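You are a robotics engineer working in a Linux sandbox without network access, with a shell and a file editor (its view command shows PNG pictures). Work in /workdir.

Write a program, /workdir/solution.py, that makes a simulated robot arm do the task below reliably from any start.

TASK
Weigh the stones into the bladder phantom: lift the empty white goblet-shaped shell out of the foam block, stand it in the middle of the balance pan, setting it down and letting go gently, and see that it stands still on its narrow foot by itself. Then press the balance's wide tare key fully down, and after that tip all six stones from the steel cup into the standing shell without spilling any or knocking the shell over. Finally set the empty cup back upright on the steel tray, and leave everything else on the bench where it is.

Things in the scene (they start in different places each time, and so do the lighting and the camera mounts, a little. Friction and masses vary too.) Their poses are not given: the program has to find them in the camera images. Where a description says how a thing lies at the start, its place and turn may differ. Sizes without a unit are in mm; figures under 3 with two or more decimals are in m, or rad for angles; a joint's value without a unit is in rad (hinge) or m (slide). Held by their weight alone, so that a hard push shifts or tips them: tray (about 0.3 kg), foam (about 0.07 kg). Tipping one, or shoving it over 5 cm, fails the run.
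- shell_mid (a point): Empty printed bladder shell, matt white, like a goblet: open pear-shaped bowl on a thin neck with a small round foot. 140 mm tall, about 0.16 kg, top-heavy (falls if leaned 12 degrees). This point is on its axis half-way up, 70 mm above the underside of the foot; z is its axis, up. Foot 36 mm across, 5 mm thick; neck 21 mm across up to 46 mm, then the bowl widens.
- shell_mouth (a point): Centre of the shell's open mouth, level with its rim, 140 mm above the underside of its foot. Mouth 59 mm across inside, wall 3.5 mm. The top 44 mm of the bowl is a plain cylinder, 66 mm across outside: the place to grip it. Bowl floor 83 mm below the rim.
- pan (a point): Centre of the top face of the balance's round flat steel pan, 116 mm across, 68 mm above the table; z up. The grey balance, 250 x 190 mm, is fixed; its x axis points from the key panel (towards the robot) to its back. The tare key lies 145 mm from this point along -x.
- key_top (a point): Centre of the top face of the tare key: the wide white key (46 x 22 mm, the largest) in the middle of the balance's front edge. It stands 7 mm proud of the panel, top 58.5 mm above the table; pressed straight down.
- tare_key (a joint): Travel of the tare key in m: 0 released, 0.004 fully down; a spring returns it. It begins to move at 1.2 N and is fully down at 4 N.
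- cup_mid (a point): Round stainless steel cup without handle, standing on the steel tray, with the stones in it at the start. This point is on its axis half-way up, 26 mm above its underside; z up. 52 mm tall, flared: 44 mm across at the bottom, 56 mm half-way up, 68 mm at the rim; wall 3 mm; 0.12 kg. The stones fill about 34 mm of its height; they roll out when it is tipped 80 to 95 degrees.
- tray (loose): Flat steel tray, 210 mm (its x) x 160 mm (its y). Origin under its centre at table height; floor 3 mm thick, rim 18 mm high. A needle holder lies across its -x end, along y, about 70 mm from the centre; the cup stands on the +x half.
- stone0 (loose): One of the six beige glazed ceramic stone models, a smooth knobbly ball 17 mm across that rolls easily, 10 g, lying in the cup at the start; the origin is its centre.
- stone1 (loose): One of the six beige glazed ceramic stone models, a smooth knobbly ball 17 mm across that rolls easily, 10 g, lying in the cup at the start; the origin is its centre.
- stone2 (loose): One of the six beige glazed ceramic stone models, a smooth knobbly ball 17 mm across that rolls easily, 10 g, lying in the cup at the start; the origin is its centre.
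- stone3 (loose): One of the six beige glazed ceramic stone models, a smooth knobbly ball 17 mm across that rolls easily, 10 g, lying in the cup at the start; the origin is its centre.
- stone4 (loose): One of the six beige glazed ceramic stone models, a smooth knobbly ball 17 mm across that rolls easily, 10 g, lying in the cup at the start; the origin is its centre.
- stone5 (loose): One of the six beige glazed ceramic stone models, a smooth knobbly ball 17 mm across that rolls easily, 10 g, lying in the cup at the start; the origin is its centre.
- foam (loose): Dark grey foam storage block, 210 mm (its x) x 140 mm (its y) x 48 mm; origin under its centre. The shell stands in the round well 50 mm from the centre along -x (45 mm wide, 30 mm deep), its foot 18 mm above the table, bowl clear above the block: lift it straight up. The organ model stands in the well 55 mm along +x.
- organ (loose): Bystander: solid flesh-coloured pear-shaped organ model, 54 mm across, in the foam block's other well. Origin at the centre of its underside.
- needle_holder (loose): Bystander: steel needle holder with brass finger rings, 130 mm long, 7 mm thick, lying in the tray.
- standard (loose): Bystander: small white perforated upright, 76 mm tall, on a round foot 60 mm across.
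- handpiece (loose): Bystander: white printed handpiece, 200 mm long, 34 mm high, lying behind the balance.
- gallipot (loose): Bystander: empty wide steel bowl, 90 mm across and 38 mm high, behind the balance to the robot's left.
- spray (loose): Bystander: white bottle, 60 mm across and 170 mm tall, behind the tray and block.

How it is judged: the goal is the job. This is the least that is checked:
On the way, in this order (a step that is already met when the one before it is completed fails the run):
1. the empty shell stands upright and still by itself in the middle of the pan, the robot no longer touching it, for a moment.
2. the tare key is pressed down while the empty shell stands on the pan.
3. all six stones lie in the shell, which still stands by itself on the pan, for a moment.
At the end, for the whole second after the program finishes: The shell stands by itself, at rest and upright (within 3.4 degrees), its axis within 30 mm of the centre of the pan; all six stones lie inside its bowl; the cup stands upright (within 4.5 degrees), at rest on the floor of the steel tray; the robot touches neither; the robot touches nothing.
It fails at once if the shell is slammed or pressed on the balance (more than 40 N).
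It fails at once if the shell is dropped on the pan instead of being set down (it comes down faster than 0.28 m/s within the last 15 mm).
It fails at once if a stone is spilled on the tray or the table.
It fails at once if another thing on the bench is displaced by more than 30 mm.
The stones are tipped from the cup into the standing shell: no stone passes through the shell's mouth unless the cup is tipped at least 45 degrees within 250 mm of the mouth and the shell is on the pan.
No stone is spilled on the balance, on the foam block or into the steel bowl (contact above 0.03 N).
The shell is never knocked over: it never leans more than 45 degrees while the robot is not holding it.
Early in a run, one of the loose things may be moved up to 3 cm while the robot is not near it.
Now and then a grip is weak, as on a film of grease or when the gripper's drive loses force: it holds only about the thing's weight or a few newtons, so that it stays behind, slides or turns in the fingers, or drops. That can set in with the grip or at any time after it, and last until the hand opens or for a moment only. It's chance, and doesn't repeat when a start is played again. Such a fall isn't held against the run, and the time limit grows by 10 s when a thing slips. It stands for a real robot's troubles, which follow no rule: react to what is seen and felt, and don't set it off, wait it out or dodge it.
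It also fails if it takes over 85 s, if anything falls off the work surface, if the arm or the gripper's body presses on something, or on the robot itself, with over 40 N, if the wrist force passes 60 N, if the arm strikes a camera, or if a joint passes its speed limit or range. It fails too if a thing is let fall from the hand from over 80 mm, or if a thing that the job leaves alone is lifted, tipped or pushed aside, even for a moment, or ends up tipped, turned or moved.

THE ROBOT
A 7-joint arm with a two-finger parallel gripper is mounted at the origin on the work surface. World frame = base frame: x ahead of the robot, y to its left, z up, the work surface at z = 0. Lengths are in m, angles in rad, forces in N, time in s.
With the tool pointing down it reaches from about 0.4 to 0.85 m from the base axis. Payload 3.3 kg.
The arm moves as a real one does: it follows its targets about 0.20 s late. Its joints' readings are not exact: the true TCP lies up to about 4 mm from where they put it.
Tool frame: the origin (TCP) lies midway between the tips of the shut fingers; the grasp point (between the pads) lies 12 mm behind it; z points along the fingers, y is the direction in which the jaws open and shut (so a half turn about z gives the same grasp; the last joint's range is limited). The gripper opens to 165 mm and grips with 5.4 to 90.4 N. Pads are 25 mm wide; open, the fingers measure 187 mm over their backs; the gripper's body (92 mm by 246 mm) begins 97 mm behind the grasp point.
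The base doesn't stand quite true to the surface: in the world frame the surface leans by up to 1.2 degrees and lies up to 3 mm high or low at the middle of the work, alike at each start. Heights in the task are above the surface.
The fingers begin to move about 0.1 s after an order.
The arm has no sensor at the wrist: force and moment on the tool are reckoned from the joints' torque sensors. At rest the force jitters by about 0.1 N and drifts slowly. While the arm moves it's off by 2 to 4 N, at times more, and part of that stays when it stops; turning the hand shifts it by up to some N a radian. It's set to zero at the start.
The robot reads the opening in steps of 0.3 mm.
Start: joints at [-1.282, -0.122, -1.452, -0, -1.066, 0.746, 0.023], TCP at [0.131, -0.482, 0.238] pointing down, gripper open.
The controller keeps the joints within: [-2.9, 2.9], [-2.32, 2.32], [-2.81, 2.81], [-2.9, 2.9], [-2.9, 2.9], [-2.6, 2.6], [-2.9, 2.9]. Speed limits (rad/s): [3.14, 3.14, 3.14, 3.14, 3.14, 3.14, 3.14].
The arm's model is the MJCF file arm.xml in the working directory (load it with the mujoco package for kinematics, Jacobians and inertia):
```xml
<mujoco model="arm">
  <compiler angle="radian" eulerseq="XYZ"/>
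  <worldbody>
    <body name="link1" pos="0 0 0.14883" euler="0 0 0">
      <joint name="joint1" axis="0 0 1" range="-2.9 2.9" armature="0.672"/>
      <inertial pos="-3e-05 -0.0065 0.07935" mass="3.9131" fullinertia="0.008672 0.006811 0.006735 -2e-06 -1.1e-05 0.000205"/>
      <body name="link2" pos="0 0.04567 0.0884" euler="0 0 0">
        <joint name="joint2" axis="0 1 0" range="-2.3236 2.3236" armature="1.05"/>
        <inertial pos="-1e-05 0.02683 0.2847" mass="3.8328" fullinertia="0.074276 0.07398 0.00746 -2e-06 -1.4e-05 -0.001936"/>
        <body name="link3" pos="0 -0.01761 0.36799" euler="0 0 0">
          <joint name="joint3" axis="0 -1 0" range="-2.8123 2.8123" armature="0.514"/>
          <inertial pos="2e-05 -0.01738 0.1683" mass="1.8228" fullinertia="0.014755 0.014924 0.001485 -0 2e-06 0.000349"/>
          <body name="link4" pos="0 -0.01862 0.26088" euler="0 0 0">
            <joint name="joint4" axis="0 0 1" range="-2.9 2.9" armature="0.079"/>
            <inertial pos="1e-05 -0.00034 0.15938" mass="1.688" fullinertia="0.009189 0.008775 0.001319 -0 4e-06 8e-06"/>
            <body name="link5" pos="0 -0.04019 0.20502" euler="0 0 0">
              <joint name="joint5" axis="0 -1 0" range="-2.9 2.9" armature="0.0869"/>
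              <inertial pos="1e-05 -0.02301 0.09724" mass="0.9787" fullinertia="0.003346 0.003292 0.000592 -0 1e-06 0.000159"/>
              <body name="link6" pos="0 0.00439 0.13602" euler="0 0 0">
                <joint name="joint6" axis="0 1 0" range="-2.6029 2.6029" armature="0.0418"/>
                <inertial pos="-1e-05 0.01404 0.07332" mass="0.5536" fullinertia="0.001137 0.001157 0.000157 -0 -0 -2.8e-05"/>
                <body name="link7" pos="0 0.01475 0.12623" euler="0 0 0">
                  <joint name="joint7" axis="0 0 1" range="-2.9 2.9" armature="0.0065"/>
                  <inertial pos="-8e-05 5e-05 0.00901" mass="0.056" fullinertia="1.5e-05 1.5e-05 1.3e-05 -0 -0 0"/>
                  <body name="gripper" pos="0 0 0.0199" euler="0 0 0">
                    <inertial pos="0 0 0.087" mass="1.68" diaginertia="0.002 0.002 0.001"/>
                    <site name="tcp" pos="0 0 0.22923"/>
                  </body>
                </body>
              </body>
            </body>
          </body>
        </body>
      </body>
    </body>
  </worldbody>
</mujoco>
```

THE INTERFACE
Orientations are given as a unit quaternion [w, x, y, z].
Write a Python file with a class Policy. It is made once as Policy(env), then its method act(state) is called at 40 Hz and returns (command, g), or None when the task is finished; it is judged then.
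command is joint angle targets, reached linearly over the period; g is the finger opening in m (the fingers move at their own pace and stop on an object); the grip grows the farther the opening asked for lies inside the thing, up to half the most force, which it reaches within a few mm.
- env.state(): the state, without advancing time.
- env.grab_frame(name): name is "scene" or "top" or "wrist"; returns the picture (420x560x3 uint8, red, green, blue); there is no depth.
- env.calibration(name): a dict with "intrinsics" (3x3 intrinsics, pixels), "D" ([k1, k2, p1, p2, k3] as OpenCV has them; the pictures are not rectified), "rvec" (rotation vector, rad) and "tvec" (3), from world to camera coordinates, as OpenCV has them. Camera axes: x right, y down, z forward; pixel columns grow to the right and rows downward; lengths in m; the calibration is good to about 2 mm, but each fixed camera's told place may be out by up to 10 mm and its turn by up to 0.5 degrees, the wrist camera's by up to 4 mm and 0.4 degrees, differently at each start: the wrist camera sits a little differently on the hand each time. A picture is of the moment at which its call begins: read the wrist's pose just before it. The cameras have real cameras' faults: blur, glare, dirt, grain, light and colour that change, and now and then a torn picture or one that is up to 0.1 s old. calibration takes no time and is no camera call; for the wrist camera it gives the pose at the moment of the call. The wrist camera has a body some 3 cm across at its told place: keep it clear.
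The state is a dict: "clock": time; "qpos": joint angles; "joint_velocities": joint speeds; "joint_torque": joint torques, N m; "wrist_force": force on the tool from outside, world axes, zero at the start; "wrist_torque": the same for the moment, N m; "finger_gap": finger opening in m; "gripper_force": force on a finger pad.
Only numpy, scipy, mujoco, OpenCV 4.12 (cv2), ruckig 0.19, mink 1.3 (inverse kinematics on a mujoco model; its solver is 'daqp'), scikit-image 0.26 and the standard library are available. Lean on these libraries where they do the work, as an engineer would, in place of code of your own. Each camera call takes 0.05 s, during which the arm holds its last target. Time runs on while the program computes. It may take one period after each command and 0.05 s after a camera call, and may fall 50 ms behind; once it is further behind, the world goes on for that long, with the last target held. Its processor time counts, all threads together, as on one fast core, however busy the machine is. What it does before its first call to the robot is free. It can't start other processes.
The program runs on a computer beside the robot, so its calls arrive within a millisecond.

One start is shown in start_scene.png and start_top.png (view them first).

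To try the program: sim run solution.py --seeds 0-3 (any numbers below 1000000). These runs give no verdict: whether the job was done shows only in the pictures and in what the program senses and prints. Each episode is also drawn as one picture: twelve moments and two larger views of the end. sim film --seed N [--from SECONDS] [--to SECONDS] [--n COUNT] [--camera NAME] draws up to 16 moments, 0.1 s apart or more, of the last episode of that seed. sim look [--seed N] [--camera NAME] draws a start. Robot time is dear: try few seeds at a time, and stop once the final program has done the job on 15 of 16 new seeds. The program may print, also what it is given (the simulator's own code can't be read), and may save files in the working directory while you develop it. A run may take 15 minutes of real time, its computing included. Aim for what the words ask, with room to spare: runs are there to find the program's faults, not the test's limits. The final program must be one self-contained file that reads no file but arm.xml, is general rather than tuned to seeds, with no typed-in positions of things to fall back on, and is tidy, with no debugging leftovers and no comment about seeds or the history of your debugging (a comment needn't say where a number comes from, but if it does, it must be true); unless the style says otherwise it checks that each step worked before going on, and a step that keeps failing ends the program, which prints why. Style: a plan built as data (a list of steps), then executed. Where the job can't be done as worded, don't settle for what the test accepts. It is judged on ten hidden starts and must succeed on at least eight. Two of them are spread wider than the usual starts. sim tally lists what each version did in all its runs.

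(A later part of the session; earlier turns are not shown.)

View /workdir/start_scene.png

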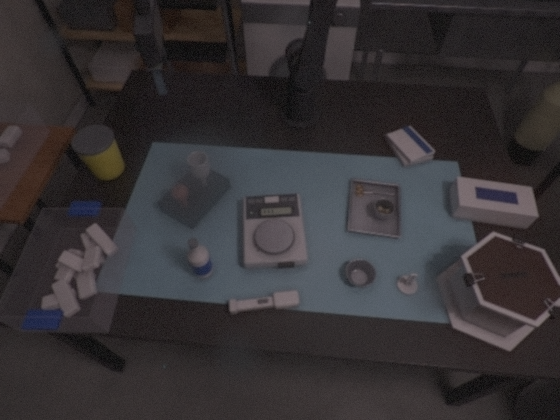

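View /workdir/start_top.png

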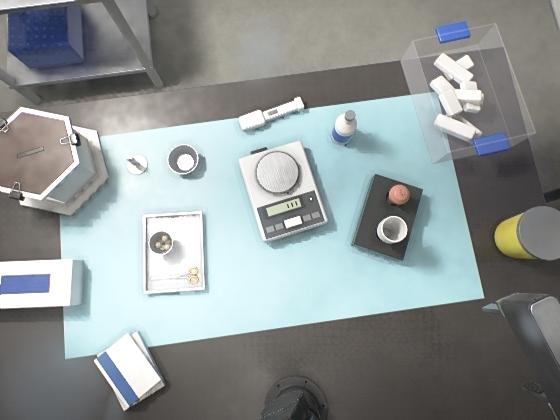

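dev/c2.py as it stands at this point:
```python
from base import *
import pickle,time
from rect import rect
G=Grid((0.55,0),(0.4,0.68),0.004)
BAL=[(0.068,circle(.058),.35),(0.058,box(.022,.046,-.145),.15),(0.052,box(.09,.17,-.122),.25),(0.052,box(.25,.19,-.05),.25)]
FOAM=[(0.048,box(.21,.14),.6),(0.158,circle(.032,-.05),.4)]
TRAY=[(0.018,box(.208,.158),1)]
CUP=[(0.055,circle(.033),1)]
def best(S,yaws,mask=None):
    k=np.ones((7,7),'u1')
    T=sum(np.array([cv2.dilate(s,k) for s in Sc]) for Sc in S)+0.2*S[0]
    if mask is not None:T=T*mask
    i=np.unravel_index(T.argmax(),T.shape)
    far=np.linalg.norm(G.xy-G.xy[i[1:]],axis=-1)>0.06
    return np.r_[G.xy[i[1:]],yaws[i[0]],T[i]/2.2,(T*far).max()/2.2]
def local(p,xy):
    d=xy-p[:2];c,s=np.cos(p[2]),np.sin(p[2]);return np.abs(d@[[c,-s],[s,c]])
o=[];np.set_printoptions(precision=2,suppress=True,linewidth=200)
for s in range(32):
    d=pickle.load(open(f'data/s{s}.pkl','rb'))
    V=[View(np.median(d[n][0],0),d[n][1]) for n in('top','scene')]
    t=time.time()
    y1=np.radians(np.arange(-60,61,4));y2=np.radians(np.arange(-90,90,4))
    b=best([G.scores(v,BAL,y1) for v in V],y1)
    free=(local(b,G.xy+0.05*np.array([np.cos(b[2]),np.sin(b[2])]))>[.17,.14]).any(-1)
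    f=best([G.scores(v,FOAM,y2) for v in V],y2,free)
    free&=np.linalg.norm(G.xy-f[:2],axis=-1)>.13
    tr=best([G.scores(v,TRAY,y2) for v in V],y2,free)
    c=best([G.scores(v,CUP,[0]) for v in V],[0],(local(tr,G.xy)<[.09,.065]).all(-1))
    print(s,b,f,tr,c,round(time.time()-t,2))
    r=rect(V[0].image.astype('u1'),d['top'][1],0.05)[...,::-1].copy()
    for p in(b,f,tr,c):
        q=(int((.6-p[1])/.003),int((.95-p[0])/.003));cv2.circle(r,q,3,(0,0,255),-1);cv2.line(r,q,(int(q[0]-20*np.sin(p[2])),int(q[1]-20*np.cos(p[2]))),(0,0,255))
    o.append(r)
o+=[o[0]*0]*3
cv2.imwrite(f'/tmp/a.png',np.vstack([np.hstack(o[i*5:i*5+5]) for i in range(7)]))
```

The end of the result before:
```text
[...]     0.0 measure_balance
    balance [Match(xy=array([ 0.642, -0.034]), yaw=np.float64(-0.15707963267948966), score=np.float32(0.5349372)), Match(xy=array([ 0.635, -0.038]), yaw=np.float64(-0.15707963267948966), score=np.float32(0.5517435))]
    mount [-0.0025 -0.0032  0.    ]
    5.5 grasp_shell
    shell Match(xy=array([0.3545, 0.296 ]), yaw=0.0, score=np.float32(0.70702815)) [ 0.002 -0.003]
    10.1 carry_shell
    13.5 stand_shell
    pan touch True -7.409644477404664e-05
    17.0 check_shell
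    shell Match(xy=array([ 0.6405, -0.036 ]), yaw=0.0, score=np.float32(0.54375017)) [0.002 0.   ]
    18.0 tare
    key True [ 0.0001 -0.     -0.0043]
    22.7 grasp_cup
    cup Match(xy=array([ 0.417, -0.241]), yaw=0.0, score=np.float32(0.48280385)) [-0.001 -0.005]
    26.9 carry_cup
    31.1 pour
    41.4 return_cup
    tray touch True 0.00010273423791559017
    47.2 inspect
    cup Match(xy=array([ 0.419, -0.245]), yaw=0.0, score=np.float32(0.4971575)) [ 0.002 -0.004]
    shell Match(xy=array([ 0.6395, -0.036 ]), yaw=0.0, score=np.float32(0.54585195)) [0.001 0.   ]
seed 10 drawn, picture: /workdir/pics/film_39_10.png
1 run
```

```bash
cd /workdir; cat > dev/show.py <<'E'
import pickle,sys,cv2,numpy as np
L=pickle.load(open(f'data/r{sys.argv[1]}.pkl','rb'));o=[]
for v in L['views']:
    if v['cam']!='wrist' or v['t']==0:continue
    im=v['im'][...,::-1].copy();cv2.putText(im,'%.1f %s'%(v['t'],' '.join(v['who'][:3])),(5,410),0,.5,(0,255,255));o.append(im)
o+=[o[0]*0]*(-len(o)%4)
cv2.imwrite('/tmp/a.png',np.vstack([np.hstack(o[i:i+4]) for i in range(0,len(o),4)]))
E
python dev/show.py 10; cat > dev/ticks.py <<'E'
import pickle,sys,numpy as np
np.set_printoptions(precision=2,suppress=True,linewidth=200)
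L=pickle.load(open(f'data/r{sys.argv[1]}.pkl','rb'))
for st,tcp,pose,g in L['ticks'][::int(sys.argv[4])]:
    if float(sys.argv[2])<st['clock']<float(sys.argv[3]):print('%.2f'%st['clock'],(tcp*1e3).round(1),np.degrees(pose[3:]).round(),'g %.1f %.1f F %.1f'%(g*1e3,st['finger_gap']*1e3,st['gripper_force']),st['wrist_force'],st['wrist_torque'])
E
python dev/ticks.py 10 9 17 8;python dev/ticks.py 10 25.5 47 14
```

View /tmp/a.png

```text
9.18 [354.5 296.1 124.9] [40.  0.] g 96.6 100.0 F 0.0 [ 1.82 -4.18  0.09] [ 0.49  0.16 -0.36]
9.38 [354.5 296.1 124.4] [40.  0.] g 83.0 93.8 F 0.0 [ 2.17 -4.16 -1.01] [ 0.27  0.21 -0.42]
9.57 [354.5 296.1 124.1] [40.  0.] g 69.3 80.3 F 0.0 [ 2.09 -3.8  -1.21] [ 0.2  0.2 -0.4]
9.78 [354.4 296.1 124. ] [40.  0.] g 55.7 66.7 F 0.1 [ 1.69 -3.56 -0.7 ] [ 0.23  0.19 -0.36]
9.97 [354.4 296.1 124. ] [40.  0.] g 54.0 63.8 F 45.1 [ 1.2  -3.19 -0.21] [ 0.28  0.19 -0.29]
10.32 [354.4 296.1 124. ] [40.  0.] g 54.0 63.8 F 45.1 [ 1.23 -3.11 -0.52] [ 0.27  0.19 -0.27]
10.53 [354.3 296.  124. ] [40.  0.] g 54.0 63.8 F 45.1 [ 1.27 -2.94 -0.91] [ 0.27  0.15 -0.28]
10.72 [353.6 295.5 136.1] [40.  0.] g 54.0 63.8 F 45.2 [ 2.41 -2.35 -3.01] [ 0.2   0.24 -0.47]
10.93 [354.6 296.9 169.9] [40.  0.] g 54.0 63.8 F 45.2 [ 1.   -1.64 -1.8 ] [ 0.21  0.08 -0.21]
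11.12 [355.1 297.2 208. ] [40.  0.] g 54.0 63.8 F 45.2 [ 2.33 -1.84 -1.57] [ 0.08  0.21 -0.41]
11.32 [355.  296.8 233.5] [40.  0.] g 54.0 63.8 F 45.2 [ 1.96 -2.25 -1.33] [ 0.11  0.18 -0.36]
11.53 [354.3 295.7 239.8] [40.  0.] g 54.0 63.8 F 45.2 [ 2.07 -3.19 -1.38] [ 0.29  0.21 -0.41]
11.88 [354.7 295.4 240.8] [39.  0.] g 54.0 63.8 F 45.2 [ 1.52 -2.2  -1.48] [ 0.31  0.21 -0.36]
12.07 [363.  285.9 240.9] [33.  0.] g 54.0 63.8 F 45.2 [ 0.48 -0.42 -1.18] [ 0.44  0.26 -0.31]
12.28 [392.2 249.9 240.8] [24.  0.] g 54.0 63.8 F 45.2 [-0.33 -1.13 -3.02] [ 0.06  0.31 -0.25]
12.47 [444.7 191.4 241.1] [13.  0.] g 54.0 63.8 F 45.2 [-0.69 -0.57 -1.84] [ 0.1  -0.02 -0.01]
12.68 [503.9 123.7 241.3] [3. 0.] g 54.0 63.8 F 45.2 [ 0.63 -1.73 -1.68] [ 0.16  0.04 -0.24]
12.88 [564.2  54.9 241.5] [-5.  0.] g 54.0 63.8 F 45.2 [-0.82 -2.55 -1.88] [ 0.13 -0.25 -0.01]
13.07 [610.2  -3.9 240.8] [-9.  0.] g 54.0 63.8 F 45.2 [ 1.51  1.18 -1.82] [ 0.18 -0.1  -0.06]
13.28 [632.  -31.2 240.2] [-9.  0.] g 54.0 63.8 F 45.2 [ 0.65 -3.26 -2.78] [-0.04  0.02 -0.29]
13.47 [637.  -35.5 241. ] [-9.  0.] g 54.0 63.8 F 45.2 [ 0.6  -1.69 -2.29] [ 0.09  0.07 -0.26]
13.82 [638.4 -34.2 241.1] [-9.  0.] g 54.0 63.8 F 45.2 [ 0.02 -2.49 -0.89] [ 0.3  -0.1  -0.38]
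14.03 [639.1 -35.1 234.9] [-9.  0.] g 54.0 63.8 F 45.2 [ 0.59 -2.06 -0.39] [ 0.27 -0.05 -0.35]
14.22 [639.2 -35.8 212.7] [-9.  0.] g 54.0 63.8 F 45.2 [ 0.98 -2.2  -1.48] [ 0.24 -0.01 -0.4 ]
14.43 [638.4 -36.  191.5] [-9.  0.] g 54.0 63.8 F 45.2 [-0.63 -2.18 -2.7 ] [ 0.17 -0.03 -0.24]
14.62 [638.4 -36.2 182.7] [-9.  0.] g 54.0 63.8 F 45.2 [-0.31 -1.61 -2.26] [ 0.14 -0.03 -0.22]
14.82 [638.7 -36.2 181.4] [-9.  0.] g 54.0 63.8 F 45.2 [-0.33 -0.89 -1.84] [ 0.05 -0.01 -0.08]
15.03 [638.6 -36.2 179.4] [-9.  0.] g 54.0 63.8 F 45.2 [-0.15 -1.23 -2.55] [ 0.04  0.08 -0.17]
15.22 [638.5 -36.3 177.2] [-9.  0.] g 54.0 63.8 F 45.2 [ 0.04 -1.16 -2.12] [ 0.08  0.03 -0.18]
15.43 [638.5 -36.3 175. ] [-9.  0.] g 54.0 63.8 F 45.2 [-0.23 -1.49 -2.83] [ 0.03  0.13 -0.2 ]
15.62 [638.6 -36.3 173.9] [-9.  0.] g 61.2 63.8 F 45.1 [ 0.2  -1.36  4.44] [ 0.26  0.02 -0.29]
15.82 [638.6 -36.3 173.9] [-9.  0.] g 66.0 63.8 F 42.3 [ 0.2  -1.63  4.52] [ 0.23  0.04 -0.29]
16.02 [638.6 -36.2 173.6] [-9.  0.] g 77.7 67.0 F 0.1 [-0.5  -2.44 -0.33] [ 0.22 -0.04 -0.28]
16.23 [638.3 -36.1 173.1] [-9.  0.] g 97.5 81.4 F 0.0 [-0.69 -2.35 -0.41] [ 0.19 -0.03 -0.27]
16.43 [638.3 -36.  173.3] [-9.  0.] g 100.0 98.8 F 0.0 [ 0.13 -2.02 -0.44] [ 0.12  0.08 -0.3 ]
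16.62 [638.2 -36.  174.5] [-9.  0.] g 100.0 100.0 F 0.0 [ 0.42 -2.24 -1.35] [ 0.2   0.08 -0.39]
16.82 [638.2 -35.9 192.9] [-9.  0.] g 100.0 100.0 F 0.0 [ 0.25 -3.4  -0.88] [ 0.32  0.03 -0.49]
25.77 [ 427.5 -246.    34.9] [-29.  30.] g 100.0 100.0 F 0.0 [-0.47 -2.46 -1.12] [ 0.71  0.65 -0.25]
26.12 [ 428.5 -247.4   32.9] [-29.  30.] g 83.1 93.8 F 0.0 [-0.13 -1.63 -0.32] [ 0.58  0.67 -0.16]
26.48 [ 428.3 -247.4   32.5] [-29.  30.] g 59.4 70.3 F 0.0 [ 0.24 -1.75 -0.36] [ 0.61  0.74 -0.22]
26.82 [ 428.3 -247.6   32.6] [-29.  30.] g 56.0 64.7 F 44.5 [ 0.27 -1.34  0.41] [ 0.54  0.8  -0.25]
27.32 [ 426.2 -246.6   33.9] [-29.  30.] g 56.0 64.7 F 44.5 [-0.44 -1.35 -4.78] [ 0.74  1.15 -0.25]
27.68 [ 428.7 -248.2  103. ] [-29.  30.] g 56.0 64.7 F 44.5 [ 0.74 -1.81 -3.17] [ 0.68  1.08 -0.29]
28.02 [ 429.7 -248.8  206.3] [-29.  30.] g 56.0 64.7 F 44.5 [ 0.42 -3.81 -1.47] [ 0.95  0.95 -0.46]
28.38 [ 428.8 -248.1  262.4] [-29.  30.] g 56.0 64.7 F 44.5 [ 0.46 -1.57 -1.87] [ 0.62  0.98 -0.23]
28.88 [ 428.4 -247.2  266.1] [-27.  30.] g 56.0 64.7 F 44.5 [ 0.38 -1.16 -3.34] [ 0.51  1.08 -0.19]
29.23 [ 446.6 -229.2  264. ] [ 3. 30.] g 56.0 64.7 F 44.5 [-0.52 -1.4  -1.58] [ 0.67  0.94 -0.21]
29.57 [ 504.3 -185.9  264.1] [44. 30.] g 56.0 64.7 F 44.5 [ 0.52 -2.88 -3.12] [-0.09  1.12 -0.18]
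29.93 [ 571.4 -137.7  267.3] [84. 30.] g 56.0 64.7 F 44.5 [ 2.09 -1.87 -0.94] [-0.56  0.96 -0.14]
30.27 [634.  -90.3 266.3] [105.  30.] g 56.0 64.7 F 44.5 [ 5.16 -1.34 -0.51] [-0.85  0.55 -0.09]
30.62 [649.8 -73.  264.2] [105.  30.] g 56.0 64.7 F 44.5 [ 2.12  0.09 -1.33] [-0.87 -0.03  0.01]
30.98 [649.8 -71.4 248.7] [105.  30.] g 56.0 64.7 F 44.5 [ 2.2   0.52 -0.59] [-1.02  0.32 -0.07]
31.48 [649.9 -71.6 244.7] [105.  27.] g 56.0 64.7 F 44.5 [ 2.42  0.54 -2.73] [-1.04 -0.01 -0.1 ]
31.82 [651.2 -75.3 245.6] [105.  12.] g 56.0 64.7 F 44.5 [ 3.56 -0.43 -2.09] [-0.73  0.29 -0.1 ]
32.17 [651.9 -77.5 246. ] [105.  -4.] g 56.0 64.7 F 44.5 [ 3.31 -2.37 -2.69] [-0.19  0.16  0.  ]
32.52 [650.3 -76.3 243.2] [105. -19.] g 56.0 64.7 F 44.5 [ 2.15 -1.22 -0.27] [ 0.56  0.52 -0.03]
32.88 [650.5 -75.6 239.9] [105. -25.] g 56.0 64.7 F 44.5 [ 1.85 -1.59 -0.37] [1.05 0.54 0.12]
33.23 [652.  -79.1 241.1] [105. -25.] g 56.0 64.7 F 44.5 [ 1.81 -1.89 -1.4 ] [0.96 0.35 0.09]
33.73 [652.2 -81.2 241.2] [105. -28.] g 56.0 64.7 F 44.5 [ 3.21 -1.33 -1.69] [ 0.92  0.34 -0.11]
34.08 [652.3 -77.5 239.1] [105. -33.] g 56.0 64.7 F 44.5 [ 3.   -0.34 -0.2 ] [1.42 0.63 0.06]
34.42 [652.1 -78.2 237.4] [105. -38.] g 56.0 64.7 F 44.5 [ 3.03 -2.89 -0.62] [1.32 0.57 0.1 ]
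34.77 [652.1 -77.8 236.7] [105. -43.] g 56.0 64.7 F 44.5 [ 3.9  -0.82 -0.62] [ 1.4   0.54 -0.34]
35.12 [651.4 -76.7 233.1] [105. -48.] g 56.0 64.7 F 44.5 [ 3.2  -2.18 -0.61] [ 1.53  0.55 -0.02]
35.48 [651.4 -75.3 233.6] [105. -53.] g 56.0 64.7 F 44.5 [ 2.19 -1.96 -0.08] [1.62 0.59 0.06]
35.83 [651.3 -73.5 235.8] [105. -58.] g 56.0 64.7 F 44.5 [ 3.07 -2.04  0.13] [ 1.66  0.6  -0.13]
36.17 [650.5 -72.1 238. ] [105. -63.] g 56.0 64.7 F 44.5 [ 3.46 -1.2   1.4 ] [ 1.76  0.64 -0.17]
36.52 [649.8 -70.4 239.8] [105. -68.] g 56.0 64.7 F 44.5 [ 2.29 -2.99  0.57] [1.63 0.58 0.26]
36.88 [649.2 -68.4 241.5] [105. -73.] g 56.0 64.7 F 44.5 [ 3.85 -3.27  1.13] [1.68 0.56 0.19]
37.23 [648.6 -66.2 243. ] [105. -78.] g 56.0 64.7 F 44.5 [ 3.04 -1.42  1.43] [ 1.85  0.59 -0.06]
37.58 [648.  -64.  244.4] [105. -83.] g 56.0 64.7 F 44.5 [ 2.85 -2.2   0.38] [1.71 0.45 0.09]
37.92 [647.5 -61.9 245. ] [105. -85.] g 56.0 64.7 F 44.5 [ 3.55 -1.07 -0.03] [ 1.84  0.41 -0.1 ]
38.27 [647.4 -61.7 245.7] [105. -85.] g 56.0 64.7 F 44.5 [ 2.59 -0.99 -0.33] [ 1.73  0.33 -0.03]
38.62 [647.4 -61.6 245.6] [105. -85.] g 56.0 64.7 F 44.5 [ 2.71 -1.18 -0.3 ] [1.73 0.34 0.01]
39.12 [647. -62. 250.] [105. -85.] g 56.0 64.7 F 44.5 [ 2.17 -1.59  0.15] [1.85 0.59 0.08]
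39.48 [646.6 -61.7 265.7] [105. -80.] g 56.0 64.7 F 44.5 [ 2.65 -0.18 -0.19] [ 1.84  0.34 -0.19]
39.83 [646.1 -63.9 264.8] [105. -58.] g 56.0 64.7 F 44.5 [ 3.5  -0.73  0.24] [ 1.84  0.47 -0.13]
40.17 [643.8 -68.  263.6] [105. -34.] g 56.0 64.7 F 44.5 [ 1.97 -1.8  -0.25] [ 1.34  0.46 -0.47]
40.52 [641.8 -68.8 264. ] [105. -10.] g 56.0 64.7 F 44.5 [ 4.85 -1.91 -0.47] [ 0.87  0.33 -0.16]
40.88 [642.6 -67.5 265.1] [105.  14.] g 56.0 64.7 F 44.5 [ 2.32 -1.39 -2.07] [0.12 0.07 0.04]
41.23 [645.9 -73.1 265.4] [105.  29.] g 56.0 64.7 F 44.5 [ 3.06 -2.19 -2.46] [-0.74  0.08 -0.03]
41.58 [647.7 -73.2 267.2] [102.  30.] g 56.0 64.7 F 44.5 [ 3.02  0.86 -1.82] [-0.98  0.16 -0.13]
41.92 [631.5 -85.1 266.4] [72. 30.] g 56.0 64.7 F 44.5 [ 5.13  0.26 -0.69] [-0.86  0.45 -0.21]
42.27 [ 571.6 -135.5  269.8] [32. 30.] g 56.0 64.7 F 44.5 [ 4.94 -1.95 -2.28] [-0.78  1.09 -0.45]
42.62 [ 504.2 -184.5  268.6] [-5. 30.] g 56.0 64.7 F 44.5 [ 1.21  0.16 -1.06] [-0.26  1.13 -0.24]
42.98 [ 449.4 -226.5  265.6] [-29.  30.] g 56.0 64.7 F 44.5 [ 0.29 -1.68 -1.62] [ 0.45  1.08 -0.29]
43.33 [ 429.5 -242.5  267.2] [-30.  30.] g 56.0 64.7 F 44.5 [ 0.81 -1.31 -1.41] [ 0.64  1.06 -0.3 ]
43.67 [ 427.6 -246.5  236.8] [-30.  30.] g 56.0 64.7 F 44.5 [ 0.66 -2.67 -0.4 ] [ 0.8   0.89 -0.39]
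44.02 [ 427.6 -246.6  143.1] [-30.  30.] g 56.0 64.7 F 44.5 [ 0.35 -2.33 -0.27] [ 0.93  0.65 -0.3 ]
44.38 [ 426.6 -246.2   57.7] [-30.  30.] g 56.0 64.7 F 44.5 [ 0.05 -1.97 -3.65] [ 0.72  1.   -0.25]
44.73 [ 428.5 -247.6   40.9] [-30.  30.] g 56.0 64.7 F 44.5 [ 0.07 -1.56 -1.05] [ 0.71  0.79 -0.2 ]
45.23 [ 428.3 -247.5   37.8] [-30.  30.] g 56.0 64.7 F 44.5 [ 0.61 -1.18 -2.21] [ 0.55  0.97 -0.18]
45.58 [ 428.3 -247.5   33.7] [-30.  30.] g 56.0 64.7 F 44.5 [ 1.   -2.33 -0.83] [ 0.84  0.9  -0.36]
45.92 [ 430.2 -248.6   32.6] [-30.  30.] g 64.4 64.7 F 44.4 [-0.63 -1.45  3.7 ] [ 0.41  0.42 -0.22]
46.27 [ 426.7 -246.8   30.2] [-30.  30.] g 83.1 69.4 F 0.0 [ 0.14 -3.24  0.34] [ 0.96  0.72 -0.46]
46.62 [ 426.8 -246.9   30.6] [-30.  30.] g 100.0 98.8 F 0.0 [ 0.88 -3.13 -0.13] [ 0.83  0.79 -0.43]
46.98 [ 421.3 -244.1   44.2] [-30.  30.] g 100.0 100.0 F 0.0 [ 1.42 -2.44 -2.17] [ 0.66  0.99 -0.4 ]
```

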